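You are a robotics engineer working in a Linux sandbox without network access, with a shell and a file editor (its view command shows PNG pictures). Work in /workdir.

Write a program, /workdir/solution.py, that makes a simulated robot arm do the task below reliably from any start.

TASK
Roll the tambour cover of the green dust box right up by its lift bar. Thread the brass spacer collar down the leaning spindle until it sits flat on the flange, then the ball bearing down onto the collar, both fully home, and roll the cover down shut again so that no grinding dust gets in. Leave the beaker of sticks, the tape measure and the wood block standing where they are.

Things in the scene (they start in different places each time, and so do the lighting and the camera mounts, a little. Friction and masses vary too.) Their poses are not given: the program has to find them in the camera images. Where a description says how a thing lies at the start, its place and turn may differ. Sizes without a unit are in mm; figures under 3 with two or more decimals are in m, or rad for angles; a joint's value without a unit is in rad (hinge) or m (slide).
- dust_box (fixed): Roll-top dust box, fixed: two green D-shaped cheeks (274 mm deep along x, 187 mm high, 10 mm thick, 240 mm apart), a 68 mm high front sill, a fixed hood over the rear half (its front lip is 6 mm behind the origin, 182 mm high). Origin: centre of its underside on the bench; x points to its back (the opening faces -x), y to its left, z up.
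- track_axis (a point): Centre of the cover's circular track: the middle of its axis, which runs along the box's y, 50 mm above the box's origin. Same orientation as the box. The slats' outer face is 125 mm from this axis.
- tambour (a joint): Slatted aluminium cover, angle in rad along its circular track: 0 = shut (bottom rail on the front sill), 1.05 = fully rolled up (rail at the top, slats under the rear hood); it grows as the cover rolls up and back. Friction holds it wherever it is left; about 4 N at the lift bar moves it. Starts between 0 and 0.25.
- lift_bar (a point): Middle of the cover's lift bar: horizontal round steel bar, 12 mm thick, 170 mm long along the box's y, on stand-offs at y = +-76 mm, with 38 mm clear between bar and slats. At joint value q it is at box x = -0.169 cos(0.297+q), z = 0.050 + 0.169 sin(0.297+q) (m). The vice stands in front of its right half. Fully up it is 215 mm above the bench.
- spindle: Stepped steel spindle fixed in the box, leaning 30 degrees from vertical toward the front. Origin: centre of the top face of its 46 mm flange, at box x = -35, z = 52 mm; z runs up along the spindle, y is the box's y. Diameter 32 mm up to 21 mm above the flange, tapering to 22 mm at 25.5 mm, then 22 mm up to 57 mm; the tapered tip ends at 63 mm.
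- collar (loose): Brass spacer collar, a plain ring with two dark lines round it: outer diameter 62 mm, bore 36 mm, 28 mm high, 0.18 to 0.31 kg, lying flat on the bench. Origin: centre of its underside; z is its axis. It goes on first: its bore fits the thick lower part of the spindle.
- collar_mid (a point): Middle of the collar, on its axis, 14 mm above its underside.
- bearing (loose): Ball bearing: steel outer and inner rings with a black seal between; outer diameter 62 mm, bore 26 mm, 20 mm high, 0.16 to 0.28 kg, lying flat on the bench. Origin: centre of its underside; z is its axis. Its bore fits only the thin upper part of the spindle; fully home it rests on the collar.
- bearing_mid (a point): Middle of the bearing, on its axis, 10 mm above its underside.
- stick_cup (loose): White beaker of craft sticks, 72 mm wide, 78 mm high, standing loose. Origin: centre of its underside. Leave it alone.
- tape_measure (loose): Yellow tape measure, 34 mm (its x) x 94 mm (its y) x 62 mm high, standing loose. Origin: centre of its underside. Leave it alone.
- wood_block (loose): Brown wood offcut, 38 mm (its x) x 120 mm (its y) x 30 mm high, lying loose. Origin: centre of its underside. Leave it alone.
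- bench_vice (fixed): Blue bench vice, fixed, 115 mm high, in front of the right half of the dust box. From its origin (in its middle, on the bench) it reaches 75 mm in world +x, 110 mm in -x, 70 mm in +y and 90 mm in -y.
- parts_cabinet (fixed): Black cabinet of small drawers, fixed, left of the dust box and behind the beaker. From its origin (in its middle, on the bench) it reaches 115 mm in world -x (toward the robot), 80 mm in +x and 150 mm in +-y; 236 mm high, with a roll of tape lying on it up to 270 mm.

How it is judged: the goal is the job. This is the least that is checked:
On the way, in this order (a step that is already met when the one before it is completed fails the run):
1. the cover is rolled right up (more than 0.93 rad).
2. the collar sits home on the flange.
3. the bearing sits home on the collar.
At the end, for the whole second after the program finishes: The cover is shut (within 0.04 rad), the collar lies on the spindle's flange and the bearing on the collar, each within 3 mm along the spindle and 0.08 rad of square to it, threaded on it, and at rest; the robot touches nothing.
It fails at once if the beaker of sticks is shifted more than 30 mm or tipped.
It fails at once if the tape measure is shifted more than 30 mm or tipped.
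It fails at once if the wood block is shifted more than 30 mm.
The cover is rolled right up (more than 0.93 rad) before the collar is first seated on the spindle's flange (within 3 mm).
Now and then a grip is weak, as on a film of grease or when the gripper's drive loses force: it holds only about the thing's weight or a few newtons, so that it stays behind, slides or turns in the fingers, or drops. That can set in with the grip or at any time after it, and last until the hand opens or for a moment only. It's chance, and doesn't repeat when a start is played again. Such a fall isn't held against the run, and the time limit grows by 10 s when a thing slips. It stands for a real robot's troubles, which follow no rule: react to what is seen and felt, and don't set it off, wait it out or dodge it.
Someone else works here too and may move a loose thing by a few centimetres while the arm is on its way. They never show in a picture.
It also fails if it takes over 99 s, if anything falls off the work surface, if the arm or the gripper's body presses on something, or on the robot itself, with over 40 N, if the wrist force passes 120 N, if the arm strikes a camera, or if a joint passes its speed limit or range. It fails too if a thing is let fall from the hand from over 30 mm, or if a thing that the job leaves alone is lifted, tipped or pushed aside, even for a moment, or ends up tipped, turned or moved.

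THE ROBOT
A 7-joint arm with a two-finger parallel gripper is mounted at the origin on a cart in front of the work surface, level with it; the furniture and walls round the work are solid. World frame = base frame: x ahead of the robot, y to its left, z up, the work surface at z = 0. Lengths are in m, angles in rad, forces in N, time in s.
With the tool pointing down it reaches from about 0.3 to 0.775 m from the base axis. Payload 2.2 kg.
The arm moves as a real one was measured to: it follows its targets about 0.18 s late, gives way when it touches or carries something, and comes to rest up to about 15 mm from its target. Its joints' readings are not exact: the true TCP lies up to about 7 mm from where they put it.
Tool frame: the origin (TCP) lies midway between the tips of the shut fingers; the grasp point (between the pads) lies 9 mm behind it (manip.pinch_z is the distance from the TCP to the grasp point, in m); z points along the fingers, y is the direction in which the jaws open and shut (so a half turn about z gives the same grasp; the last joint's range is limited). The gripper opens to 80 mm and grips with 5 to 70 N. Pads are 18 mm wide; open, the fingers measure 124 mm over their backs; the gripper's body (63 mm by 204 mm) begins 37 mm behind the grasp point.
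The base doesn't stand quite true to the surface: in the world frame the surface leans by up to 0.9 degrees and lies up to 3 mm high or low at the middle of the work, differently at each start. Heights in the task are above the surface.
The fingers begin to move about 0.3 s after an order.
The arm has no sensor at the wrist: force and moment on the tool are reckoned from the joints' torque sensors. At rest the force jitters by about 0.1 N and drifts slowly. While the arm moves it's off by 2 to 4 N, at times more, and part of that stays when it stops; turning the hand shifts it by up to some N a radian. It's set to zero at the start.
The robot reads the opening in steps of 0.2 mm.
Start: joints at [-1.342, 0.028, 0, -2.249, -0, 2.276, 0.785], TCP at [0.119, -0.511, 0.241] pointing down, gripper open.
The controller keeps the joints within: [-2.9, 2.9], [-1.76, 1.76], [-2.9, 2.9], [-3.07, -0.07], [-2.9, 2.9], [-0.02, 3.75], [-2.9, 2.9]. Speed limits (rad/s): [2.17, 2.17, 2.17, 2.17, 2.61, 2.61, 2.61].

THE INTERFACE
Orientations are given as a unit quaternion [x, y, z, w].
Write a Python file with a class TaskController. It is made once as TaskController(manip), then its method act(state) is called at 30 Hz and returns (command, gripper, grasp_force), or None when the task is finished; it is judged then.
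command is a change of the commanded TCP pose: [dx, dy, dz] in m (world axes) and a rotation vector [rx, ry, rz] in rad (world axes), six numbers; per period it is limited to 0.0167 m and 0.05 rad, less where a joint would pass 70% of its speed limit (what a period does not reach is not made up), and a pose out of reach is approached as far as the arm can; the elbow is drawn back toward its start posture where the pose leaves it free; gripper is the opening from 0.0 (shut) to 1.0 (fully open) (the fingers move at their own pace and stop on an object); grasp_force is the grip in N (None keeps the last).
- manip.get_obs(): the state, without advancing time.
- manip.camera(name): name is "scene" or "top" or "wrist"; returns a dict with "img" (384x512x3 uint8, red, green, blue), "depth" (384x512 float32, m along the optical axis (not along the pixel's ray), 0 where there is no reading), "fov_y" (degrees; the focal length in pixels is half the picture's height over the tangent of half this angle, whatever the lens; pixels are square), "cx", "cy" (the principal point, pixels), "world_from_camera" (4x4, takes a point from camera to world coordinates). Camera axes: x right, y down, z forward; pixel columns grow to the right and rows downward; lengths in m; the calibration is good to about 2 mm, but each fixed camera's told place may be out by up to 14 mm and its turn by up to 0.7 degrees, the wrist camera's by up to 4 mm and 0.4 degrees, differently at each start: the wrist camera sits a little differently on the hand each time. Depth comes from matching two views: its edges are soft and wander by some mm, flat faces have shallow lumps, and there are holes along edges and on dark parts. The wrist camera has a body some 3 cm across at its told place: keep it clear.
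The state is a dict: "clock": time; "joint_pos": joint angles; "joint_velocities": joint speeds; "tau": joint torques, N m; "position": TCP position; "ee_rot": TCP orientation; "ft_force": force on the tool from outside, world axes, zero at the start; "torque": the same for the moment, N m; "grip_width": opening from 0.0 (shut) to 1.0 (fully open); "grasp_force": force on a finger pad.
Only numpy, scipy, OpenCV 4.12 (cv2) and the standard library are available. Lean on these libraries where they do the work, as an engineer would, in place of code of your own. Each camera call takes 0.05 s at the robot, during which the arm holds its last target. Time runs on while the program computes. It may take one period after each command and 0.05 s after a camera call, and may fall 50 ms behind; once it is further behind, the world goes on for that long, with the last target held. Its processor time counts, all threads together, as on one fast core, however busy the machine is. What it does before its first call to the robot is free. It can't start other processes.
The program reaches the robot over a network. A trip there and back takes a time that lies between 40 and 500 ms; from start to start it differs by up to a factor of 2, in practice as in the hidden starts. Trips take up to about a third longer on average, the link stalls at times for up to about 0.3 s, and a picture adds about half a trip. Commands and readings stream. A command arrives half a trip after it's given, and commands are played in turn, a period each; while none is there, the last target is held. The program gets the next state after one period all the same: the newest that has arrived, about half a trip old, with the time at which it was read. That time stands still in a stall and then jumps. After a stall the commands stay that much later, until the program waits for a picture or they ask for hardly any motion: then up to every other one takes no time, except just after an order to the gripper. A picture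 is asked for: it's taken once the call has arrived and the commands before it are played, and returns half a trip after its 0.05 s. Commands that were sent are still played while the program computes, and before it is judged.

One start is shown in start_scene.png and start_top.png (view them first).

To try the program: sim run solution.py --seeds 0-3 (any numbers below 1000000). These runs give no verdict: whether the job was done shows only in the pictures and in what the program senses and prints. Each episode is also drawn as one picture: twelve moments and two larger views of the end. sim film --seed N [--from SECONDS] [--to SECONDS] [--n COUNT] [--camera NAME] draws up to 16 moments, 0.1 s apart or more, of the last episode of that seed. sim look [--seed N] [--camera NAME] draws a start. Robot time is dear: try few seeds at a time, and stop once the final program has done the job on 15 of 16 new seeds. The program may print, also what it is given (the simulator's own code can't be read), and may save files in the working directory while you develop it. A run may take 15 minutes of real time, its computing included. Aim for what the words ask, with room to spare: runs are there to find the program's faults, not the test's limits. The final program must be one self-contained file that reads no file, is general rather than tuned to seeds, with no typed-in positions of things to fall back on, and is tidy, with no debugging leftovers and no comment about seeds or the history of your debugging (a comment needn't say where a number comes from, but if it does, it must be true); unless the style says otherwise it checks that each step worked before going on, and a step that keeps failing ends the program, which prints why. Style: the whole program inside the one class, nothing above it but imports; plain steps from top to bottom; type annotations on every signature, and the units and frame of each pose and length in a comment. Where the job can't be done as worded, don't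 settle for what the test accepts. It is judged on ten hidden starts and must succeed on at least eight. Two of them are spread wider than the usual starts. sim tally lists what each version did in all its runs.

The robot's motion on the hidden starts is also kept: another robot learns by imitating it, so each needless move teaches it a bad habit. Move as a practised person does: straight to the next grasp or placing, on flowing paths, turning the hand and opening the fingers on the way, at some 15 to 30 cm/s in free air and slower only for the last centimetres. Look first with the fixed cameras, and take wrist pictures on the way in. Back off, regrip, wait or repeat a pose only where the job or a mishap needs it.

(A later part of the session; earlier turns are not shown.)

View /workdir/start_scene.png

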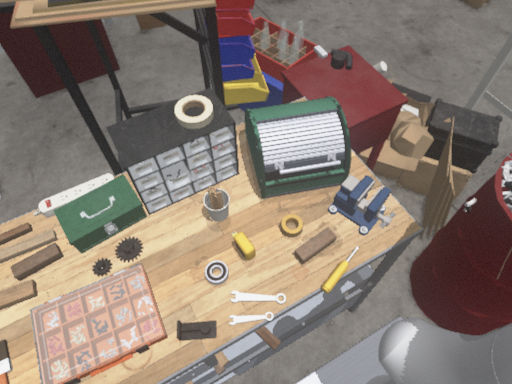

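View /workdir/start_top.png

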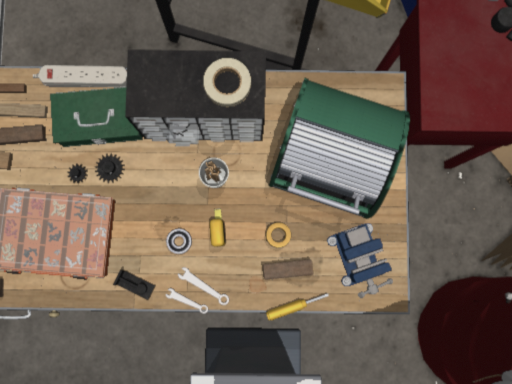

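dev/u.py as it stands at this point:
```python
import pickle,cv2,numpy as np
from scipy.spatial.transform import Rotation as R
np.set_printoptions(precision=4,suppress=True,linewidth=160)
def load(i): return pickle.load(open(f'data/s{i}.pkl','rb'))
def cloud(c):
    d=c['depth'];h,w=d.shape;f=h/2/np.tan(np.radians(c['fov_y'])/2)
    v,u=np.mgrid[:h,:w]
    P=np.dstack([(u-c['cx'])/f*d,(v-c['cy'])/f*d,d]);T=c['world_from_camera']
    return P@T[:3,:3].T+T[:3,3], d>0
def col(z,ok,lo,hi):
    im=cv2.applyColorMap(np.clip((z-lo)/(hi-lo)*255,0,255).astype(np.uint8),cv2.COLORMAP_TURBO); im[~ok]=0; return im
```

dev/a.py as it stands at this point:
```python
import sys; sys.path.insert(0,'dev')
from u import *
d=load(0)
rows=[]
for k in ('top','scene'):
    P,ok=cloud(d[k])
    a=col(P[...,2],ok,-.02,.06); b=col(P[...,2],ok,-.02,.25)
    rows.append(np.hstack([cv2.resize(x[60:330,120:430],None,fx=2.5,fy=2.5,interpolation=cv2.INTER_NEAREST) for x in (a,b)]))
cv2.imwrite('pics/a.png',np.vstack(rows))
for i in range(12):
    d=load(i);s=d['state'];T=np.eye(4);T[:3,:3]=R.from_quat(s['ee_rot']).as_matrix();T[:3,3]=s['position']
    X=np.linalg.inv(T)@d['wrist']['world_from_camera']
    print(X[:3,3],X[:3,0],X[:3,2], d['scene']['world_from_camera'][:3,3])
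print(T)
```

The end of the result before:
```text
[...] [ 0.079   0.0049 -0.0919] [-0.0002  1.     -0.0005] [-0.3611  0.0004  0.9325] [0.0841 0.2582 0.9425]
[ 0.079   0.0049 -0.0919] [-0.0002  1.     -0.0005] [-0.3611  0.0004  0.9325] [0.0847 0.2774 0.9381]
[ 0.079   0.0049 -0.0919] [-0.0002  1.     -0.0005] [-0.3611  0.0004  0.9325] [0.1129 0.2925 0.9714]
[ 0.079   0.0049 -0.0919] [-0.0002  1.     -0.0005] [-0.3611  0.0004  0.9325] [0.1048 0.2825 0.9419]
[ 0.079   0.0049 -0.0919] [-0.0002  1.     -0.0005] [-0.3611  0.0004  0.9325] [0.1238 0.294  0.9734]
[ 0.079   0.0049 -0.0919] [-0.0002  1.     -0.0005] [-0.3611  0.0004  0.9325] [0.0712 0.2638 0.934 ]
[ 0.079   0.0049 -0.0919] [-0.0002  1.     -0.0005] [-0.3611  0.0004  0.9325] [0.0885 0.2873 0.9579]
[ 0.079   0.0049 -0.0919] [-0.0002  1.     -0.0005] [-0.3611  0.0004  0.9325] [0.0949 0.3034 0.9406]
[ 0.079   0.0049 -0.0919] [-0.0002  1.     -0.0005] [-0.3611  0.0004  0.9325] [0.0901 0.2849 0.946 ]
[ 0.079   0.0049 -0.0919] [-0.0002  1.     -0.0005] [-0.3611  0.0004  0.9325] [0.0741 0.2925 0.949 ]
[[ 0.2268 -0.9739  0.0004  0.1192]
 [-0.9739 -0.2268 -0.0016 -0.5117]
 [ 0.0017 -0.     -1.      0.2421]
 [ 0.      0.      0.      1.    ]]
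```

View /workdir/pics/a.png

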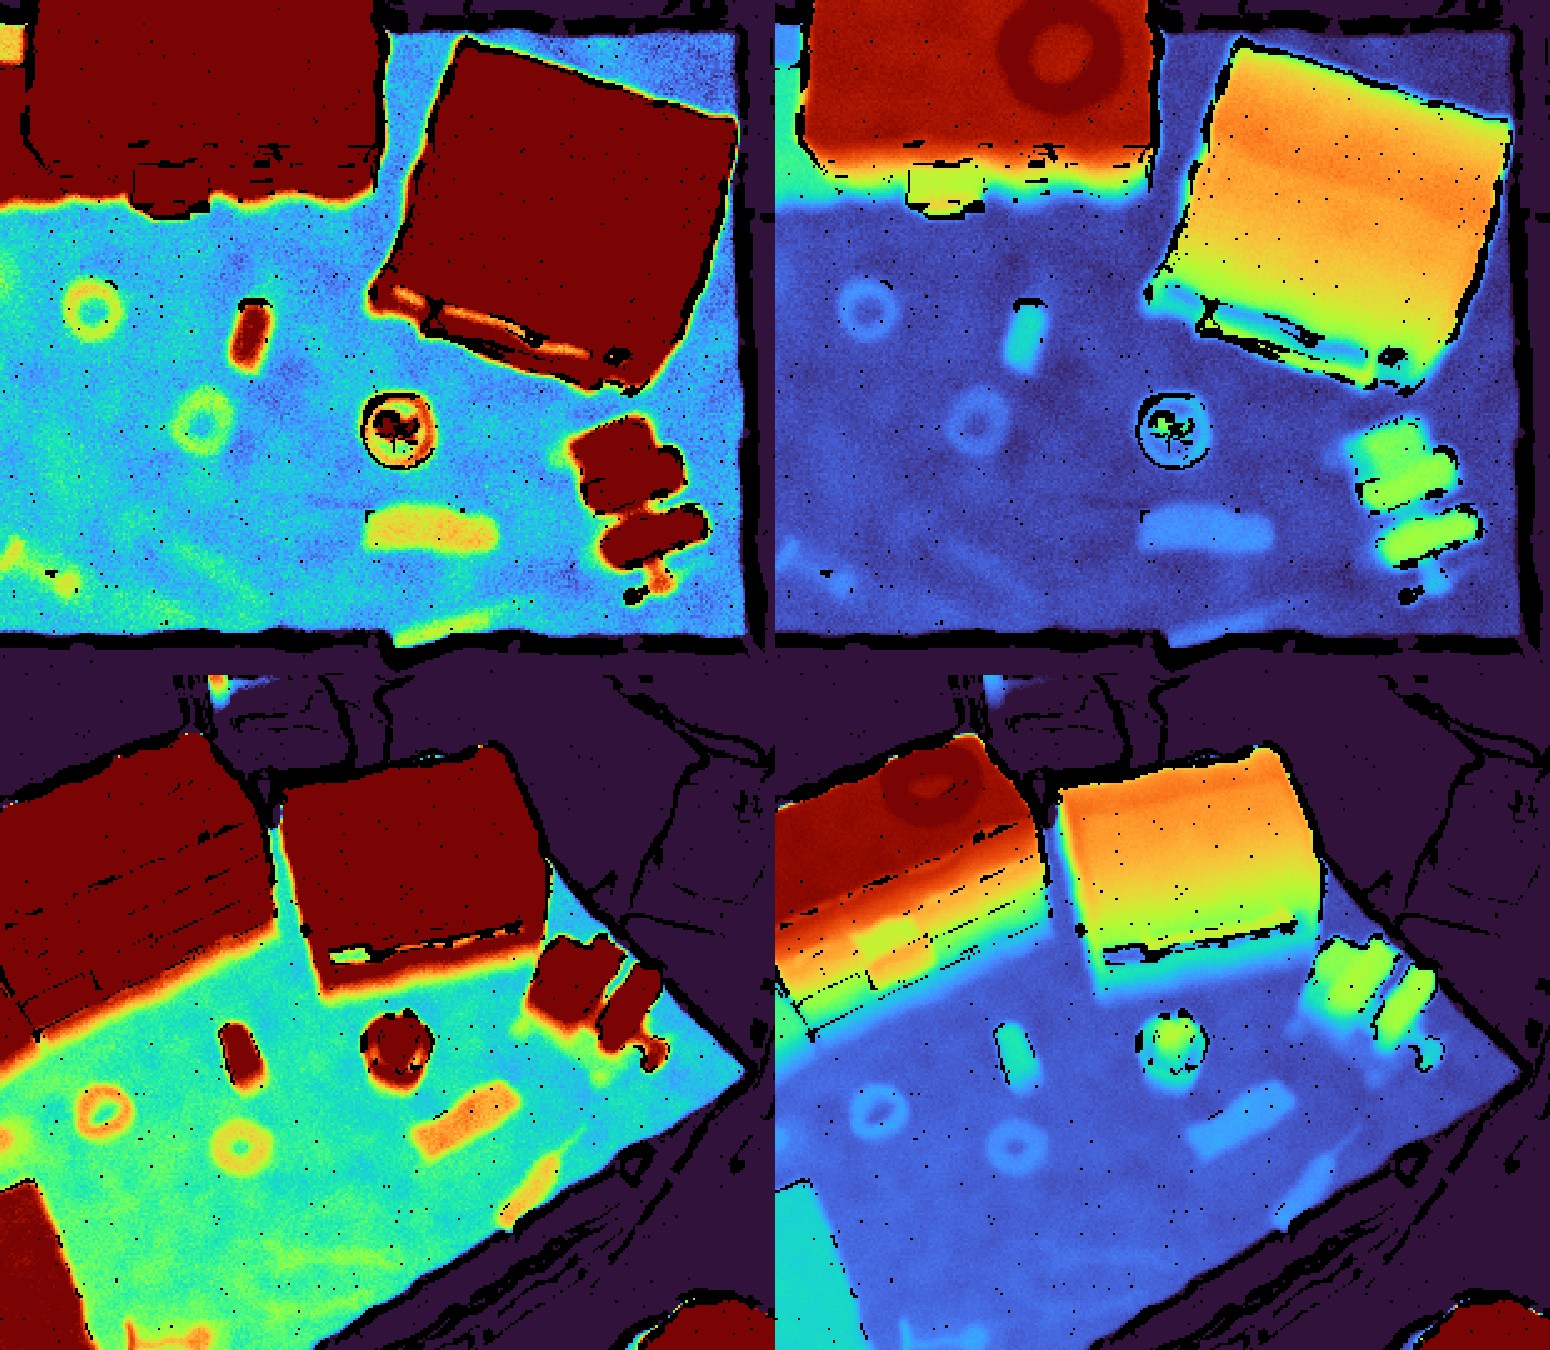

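```bash
cd /workdir; cat > dev/a.py <<'E'
import sys; sys.path.insert(0,'dev')
from u import *
rows=[]
for i in range(4):
    d=load(i);s=d['state'];T=np.eye(4);T[:3,:3]=R.from_quat(s['ee_rot']).as_matrix();T[:3,3]=s['position']
    c=dict(d['wrist']);c['world_from_camera']=np.linalg.inv(T)@c['world_from_camera']
    P,ok=cloud(c); print(c['depth'][ok].min())
    rows.append(np.hstack([c['img'][250:,:,::-1],col(c['depth'],ok,.06,.14)[250:]]))
cv2.imwrite('pics/a.png',cv2.resize(np.vstack(rows),None,fx=1.6,fy=1.6))
E
python3 dev/a.py
```

View /workdir/pics/a.png

```text
0.07107776
0.07090154
0.07285123
0.06865258
```

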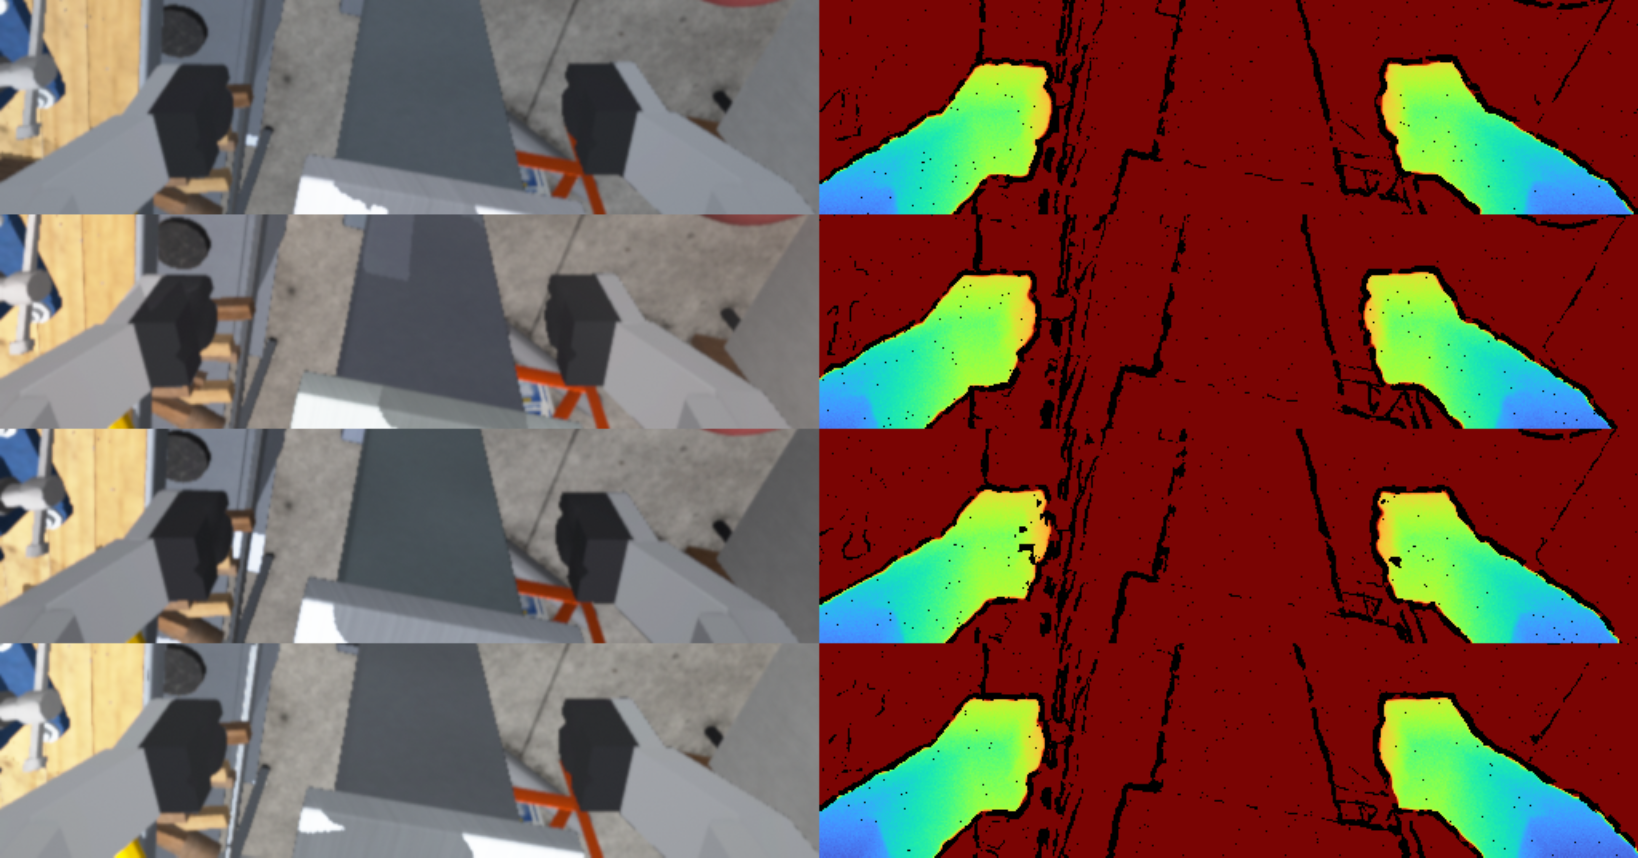

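```bash
cd /workdir; cat > dev/a.py <<'E'
import sys; sys.path.insert(0,'dev')
from u import *
out=[]
cv=np.full((700,1500,3),255,np.uint8)
for i in range(12):
    d=load(i);s=d['state'];T=np.eye(4);T[:3,:3]=R.from_quat(s['ee_rot']).as_matrix();T[:3,3]=s['position']
    c=dict(d['wrist']);c['world_from_camera']=np.linalg.inv(T)@c['world_from_camera']
    P,ok=cloud(c)
    m=ok&(c['depth']<.14)
    g=c['img'].mean(2)
    row=[]
    for sg in (-1,1):
        mm=m&(P[...,1]*sg>0)
        p=P[mm]
        tip=np.percentile(p[(np.abs(np.abs(p[:,1])-.045)<.012)&(p[:,2]>-.02),2],97)
        # flank
        q=p[(p[:,2]>tip-.014)&(p[:,2]<tip-.005)]
        x=np.percentile(q[:,0],70)
        fl=p[(np.abs(p[:,0]-x)<.0012)]
        tip2=np.percentile(fl[fl[:,2]>tip-.012,2],95)
        q=q[q[:,0]<x-.004]
        y=np.median(q[:,1])
        row+=[x,y,tip,tip2]
    out.append(row); print(i,np.array(row)*1000, (row[5]-row[1])*1000)
    if i==0:
        p=P[m];co=c['img'][m]
        for a,b in zip(p,co):
            cv2.circle(cv,(int(750+a[1]*1e4),int(50-a[2]*1e4)),1,tuple(int(v) for v in cv2.applyColorMap(np.uint8([[np.clip((a[0]+.015)/.03*255,0,255)]]),cv2.COLORMAP_TURBO)[0,0]),-1)
            if a[1]>0: cv2.circle(cv,(int(750+a[0]*1e4),int(50-a[2]*1e4)),1,tuple(int(v) for v in b),-1)
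print(np.mean(out,0)*1000,np.std(out,0)*1000)
cv2.imwrite('pics/a.png',cv)
E
python3 dev/a.py
```

View /workdir/pics/a.png

```text
0 [  7.1844 -38.5776  -2.2801  -5.9627   7.2904  42.718   -1.8863  -5.3969] 81.29559247298131
1 [  7.3437 -42.9489  -1.9345  -4.8045   7.5621  38.6689  -1.0082  -4.6938] 81.61777405977502
2 [  6.2414 -39.7183  -1.1913  -3.7907   6.0001  41.9233  -0.6806  -3.9697] 81.641536499862
3 [  9.6493 -39.8562  -1.9924  -5.7675   9.552   41.5222  -2.1632  -5.6902] 81.3783811647664
4 [  9.5285 -40.0174   1.117   -1.2703   9.9246  41.3783   1.503   -1.2106] 81.39572041795883
5 [ 11.8158 -39.1337   0.661   -1.9557  11.5635  42.3248  -0.0492  -2.4865] 81.458501646345
6 [  9.455  -38.7889  -1.6597  -6.8036   9.6049  42.4061  -3.0315  -7.1932] 81.19492052421805
7 [  9.2397 -41.2508  -1.7094  -5.1523   9.7827  39.8035  -1.5246  -5.4985] 81.0542502042691
8 [  8.1812 -41.683   -1.0437  -4.4346   7.965   39.8029  -2.7321  -5.2988] 81.48585882812915
9 [  9.0723 -38.4709  -1.3614  -4.9328   9.109   42.956   -1.6303  -5.4126] 81.4268081646708
10 [  6.6995 -42.5208  -0.1505  -2.6581   6.8427  38.8439   0.8605  -2.5202] 81.36463865271085
11 [  6.1444 -39.2319   0.3488  -2.9397   6.0737  42.0928  -0.8733  -3.626 ] 81.32476984333653
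[  8.3796 -40.1832  -0.933   -4.206    8.4392  41.2034  -1.1013  -4.4164] [1.6342 1.4808 1.0929 1.632  1.664  1.4555 1.3091 1.6262]
```

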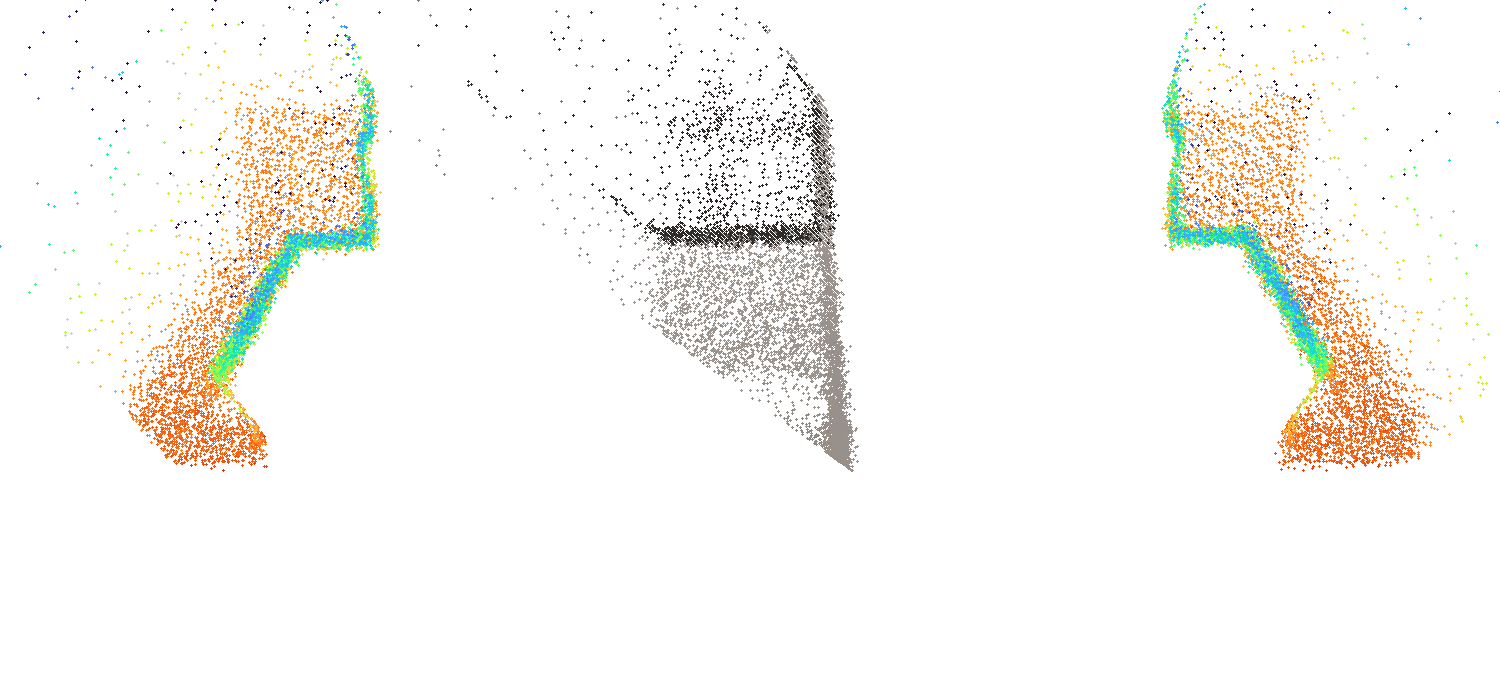

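```bash
cd /workdir; cat > dev/dyn.py <<'E'
import numpy as np, pickle
from scipy.spatial.transform import Rotation as R
def rot(p): return R.from_rotvec([p[3],p[4],0])*R.from_euler('xz',[np.pi,p[5]])
class TaskController:
    def __init__(s, manip):
        s.m=manip; s.log=[]; s.g=s.job(); s.pics=[]
    def act(s, st):
        s.st=st
        return next(s.g,None)
    def go(s,q,T):
        a=s.p.copy();q=np.array(q,float);n=int(T*30)
        for k in range(1,n+1):
            t=k/n;u=t*t*(3-2*t);p=a+(q-a)*u
            c=np.r_[p[:3]-s.p[:3],(rot(p)*rot(s.p).inv()).as_rotvec()];s.p=p
            s.log.append((p,s.st)); yield c,1.0,None
    def pic(s):
        s.pics.append((s.m.camera('wrist'),s.m.get_obs()))
    def job(s):
        M=R.from_quat(s.st['ee_rot']).as_matrix()
        s.p=np.r_[s.st['position'],0,0,np.arctan2(M[1,0],M[0,0])]
        yield from s.go([.47,-.15,.23,-.17,-.5,1.25],3); s.pic()
        yield from s.go(s.p,1.5); s.pic()
        yield from s.go([.45,.12,.2,0,0,3.],2); yield from s.go(s.p,1.2); s.pic()
        yield from s.go([.50,-.17,.24,-.17,-.5,2.8],2); yield from s.go(s.p,1.2); s.pic()
        for ax in range(3):
            for d in (.02,-.02):
                q=s.p.copy();q[ax]+=d
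                yield from s.go(q,1.5); yield from s.go(q,.7)
        pickle.dump((s.log,s.pics),open('data/dyn.pkl','wb'))
E
sim run dev/dyn.py --seeds 0
cat >> dev/u.py <<'E'
def plot(t,series,fn,W=1500,H=200):
    ims=[]
    for name,Y in series:
        Y=np.asarray(Y,float).reshape(len(t),-1);im=np.full((H,W,3),255,np.uint8)
        lo,hi=np.nanmin(Y),np.nanmax(Y);hi=max(hi,lo+1e-9)
        X=lambda x:60+(x-t[0])/(t[-1]-t[0])*(W-70);F=lambda y:H-15-(y-lo)/(hi-lo)*(H-30)
        for s in np.arange(np.ceil(t[0]),t[-1]):
            cv2.line(im,(int(X(s)),0),(int(X(s)),H),(230,230,230));cv2.putText(im,'%d'%s,(int(X(s)),H-2),0,.35,(0,0,0))
        st=10**np.floor(np.log10((hi-lo)/2));st*=[1,2,5][int((hi-lo)/st>7)+int((hi-lo)/st>14)]
        for y in np.arange(np.ceil(lo/st),hi/st)*st:
            cv2.line(im,(60,int(F(y))),(W,int(F(y))),(150,)*3 if abs(y)<1e-9 else (230,)*3);cv2.putText(im,'%g'%round(y,6),(2,int(F(y))+4),0,.4,(0,0,0))
        for k in range(Y.shape[1]):
            cv2.polylines(im,[np.int32(np.c_[X(t),F(Y[:,k])]*16)],False,[(0,0,220),(0,150,0),(220,0,0),(0,160,220),(200,0,200),(160,160,0),(0,0,0)][k],1,cv2.LINE_AA,4)
        cv2.putText(im,name,(70,12),0,.5,(0,0,0));ims.append(im)
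    cv2.imwrite(fn,np.vstack(ims))
def rot(p): return R.from_rotvec([p[3],p[4],0])*R.from_euler('xz',[np.pi,p[5]])
E
cat > dev/a.py <<'E'
import sys; sys.path.insert(0,'dev')
from u import *
log,pics=pickle.load(open('data/dyn.pkl','rb'))
t=np.array([s['clock'] for p,s in log]);P=np.array([p for p,s in log]);M=np.array([s['position'] for p,s in log])
L=8
Pd=np.vstack([P[:1].repeat(L,0),P[:-L]])
E=[(R.from_quat(s['ee_rot'])*rot(p).inv()).as_rotvec() for p,(_,s) in zip(Pd,log)]
k=t>11
plot(t,[('err mm',(M-Pd[:,:3])*1000),('rot err deg',np.degrees(E)),('force',[s['ft_force'] for p,s in log]),('small',np.c_[M-P[-1,:3],P[:,:3]-P[-1,:3]]*1000*k[:,None]),('q',[s['joint_pos'] for p,s in log]),('dt',np.r_[0,np.diff(t)])],'pics/a.png',H=230)
rows=[]
for c,s in pics:
    Q,ok=cloud(c);rows.append(np.hstack([c['img'][...,::-1],col(Q[...,2],ok,-.02,.22)]))
cv2.imwrite('pics/b.png',np.vstack(rows))
E
python3 dev/a.py
```

View /workdir/pics/a.png

View /workdir/pics/b.png

```text
seed 0: ran (26.24 s)
  peaks (forces smoothed over 0.04 s; joint_speed as a share of its limit): {'wrist_N': 0.92, 'joint_speed': 0.37}
seed 0 drawn, picture: /workdir/pics/film_13_0.png
1 run
```

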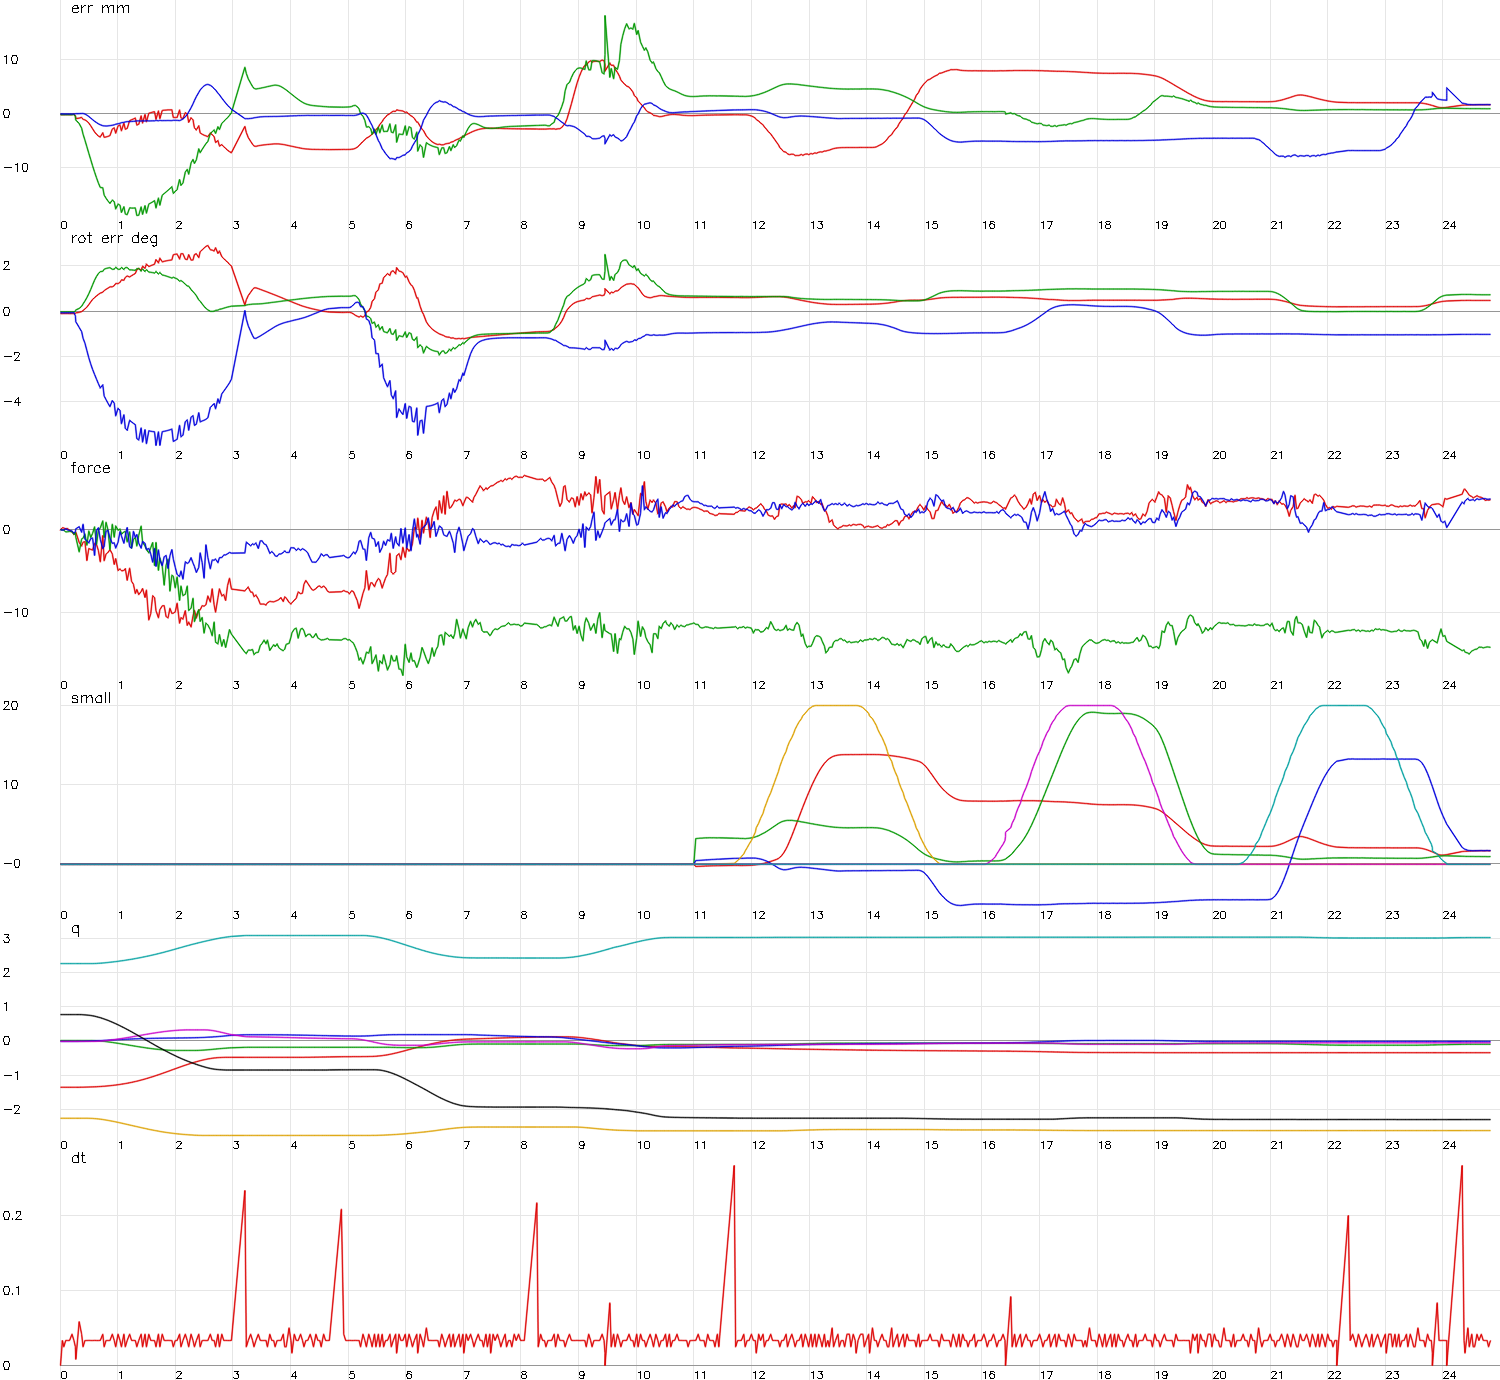

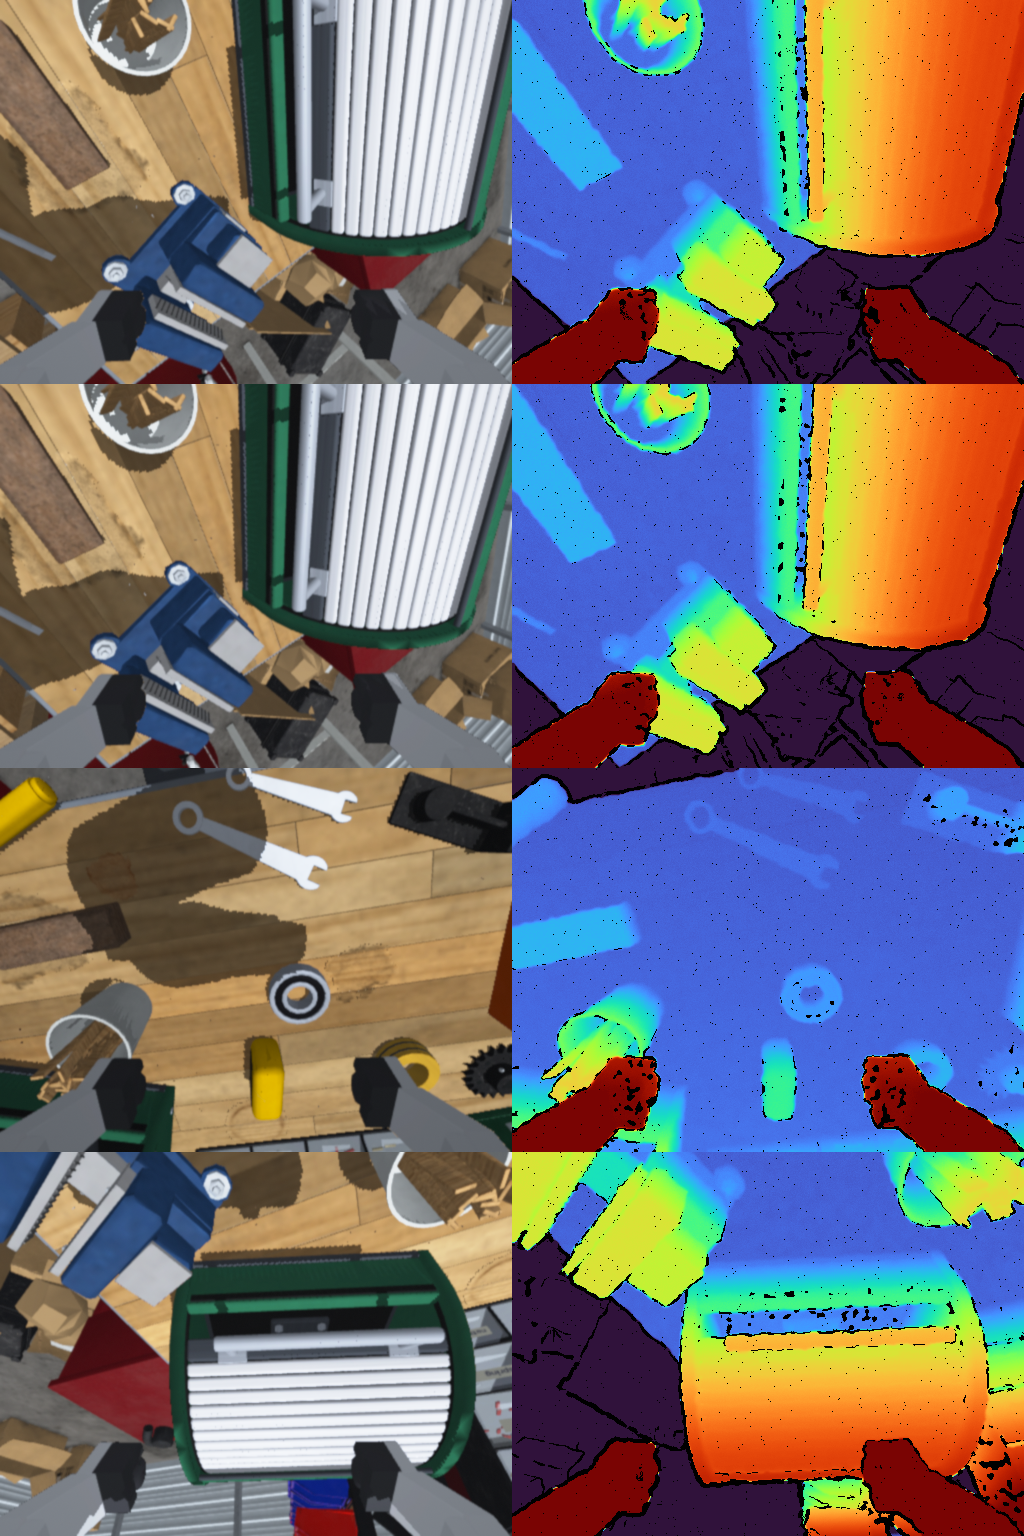

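```bash
cd /workdir; cat >> dev/u.py <<'E'
DH=[(0,.333,0),(0,0,-1),(0,.316,1),(.0825,0,1),(-.0825,.384,-1),(0,0,1),(.088,0,1)]
def fk(q):
    T=np.eye(4);ax=[];o=[]
    for (a,d,al),t in zip(DH,q):
        ca,sa=(1,0) if al==0 else (0,al);c,s=np.cos(t),np.sin(t)
        T=T@np.array([[c,-s,0,a],[s*ca,c*ca,-sa,-sa*d],[s*sa,c*sa,ca,ca*d],[0,0,0,1]])
        ax.append(T[:3,2]);o.append(T[:3,3])
    p=T[:3,3]+T[:3,2]*(.107+.1122);ax=np.array(ax)
    return p,T[:3,:3]@R.from_euler('z',-np.pi/4).as_matrix(),np.vstack([np.cross(ax,p-np.array(o)).T,ax.T])
E
cat > dev/a.py <<'E'
import sys; sys.path.insert(0,'dev')
from u import *
log,pics=pickle.load(open('data/dyn.pkl','rb'))
t=np.array([s['clock'] for p,s in log]);P=np.array([p for p,s in log]);Q=np.array([s['joint_pos'] for p,s in log])
for i in (0,100,300): print(fk(Q[i])[0]-log[i][1]['position'], (R.from_matrix(fk(Q[i])[1])*R.from_quat(log[i][1]['ee_rot']).inv()).as_rotvec())
C=[]
for i,p in enumerate(P):
    q=Q[min(i+8,len(P)-1)].copy();k=[0,1,3,4,5,6]
    for _ in range(3):
        x,M,J=fk(q);q[k]+=np.linalg.solve(J[:,k],np.r_[p[:3]-x,(rot(p)*R.from_matrix(M).inv()).as_rotvec()])
    C.append(q)
C=np.array(C);L=8;Cd=np.vstack([C[:1].repeat(L,0),C[:-L]]);V=np.array([s['joint_velocities'] for p,s in log])
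plot(t,[('j%d'%(j+1),np.c_[np.clip((Cd-Q)[:,j]*1000,-40,40),np.clip(V[:,j]*100,-10,10)]) for j in (0,1,3,4,5,6)],'pics/a.png',H=220)
E
python3 dev/a.py
```

View /workdir/pics/a.png

```text
[-0. -0. -0.] [-0.  0.  0.]
[-0. -0. -0.] [-0.  0.  0.]
[-0. -0.  0.] [-0.  0.  0.]
```

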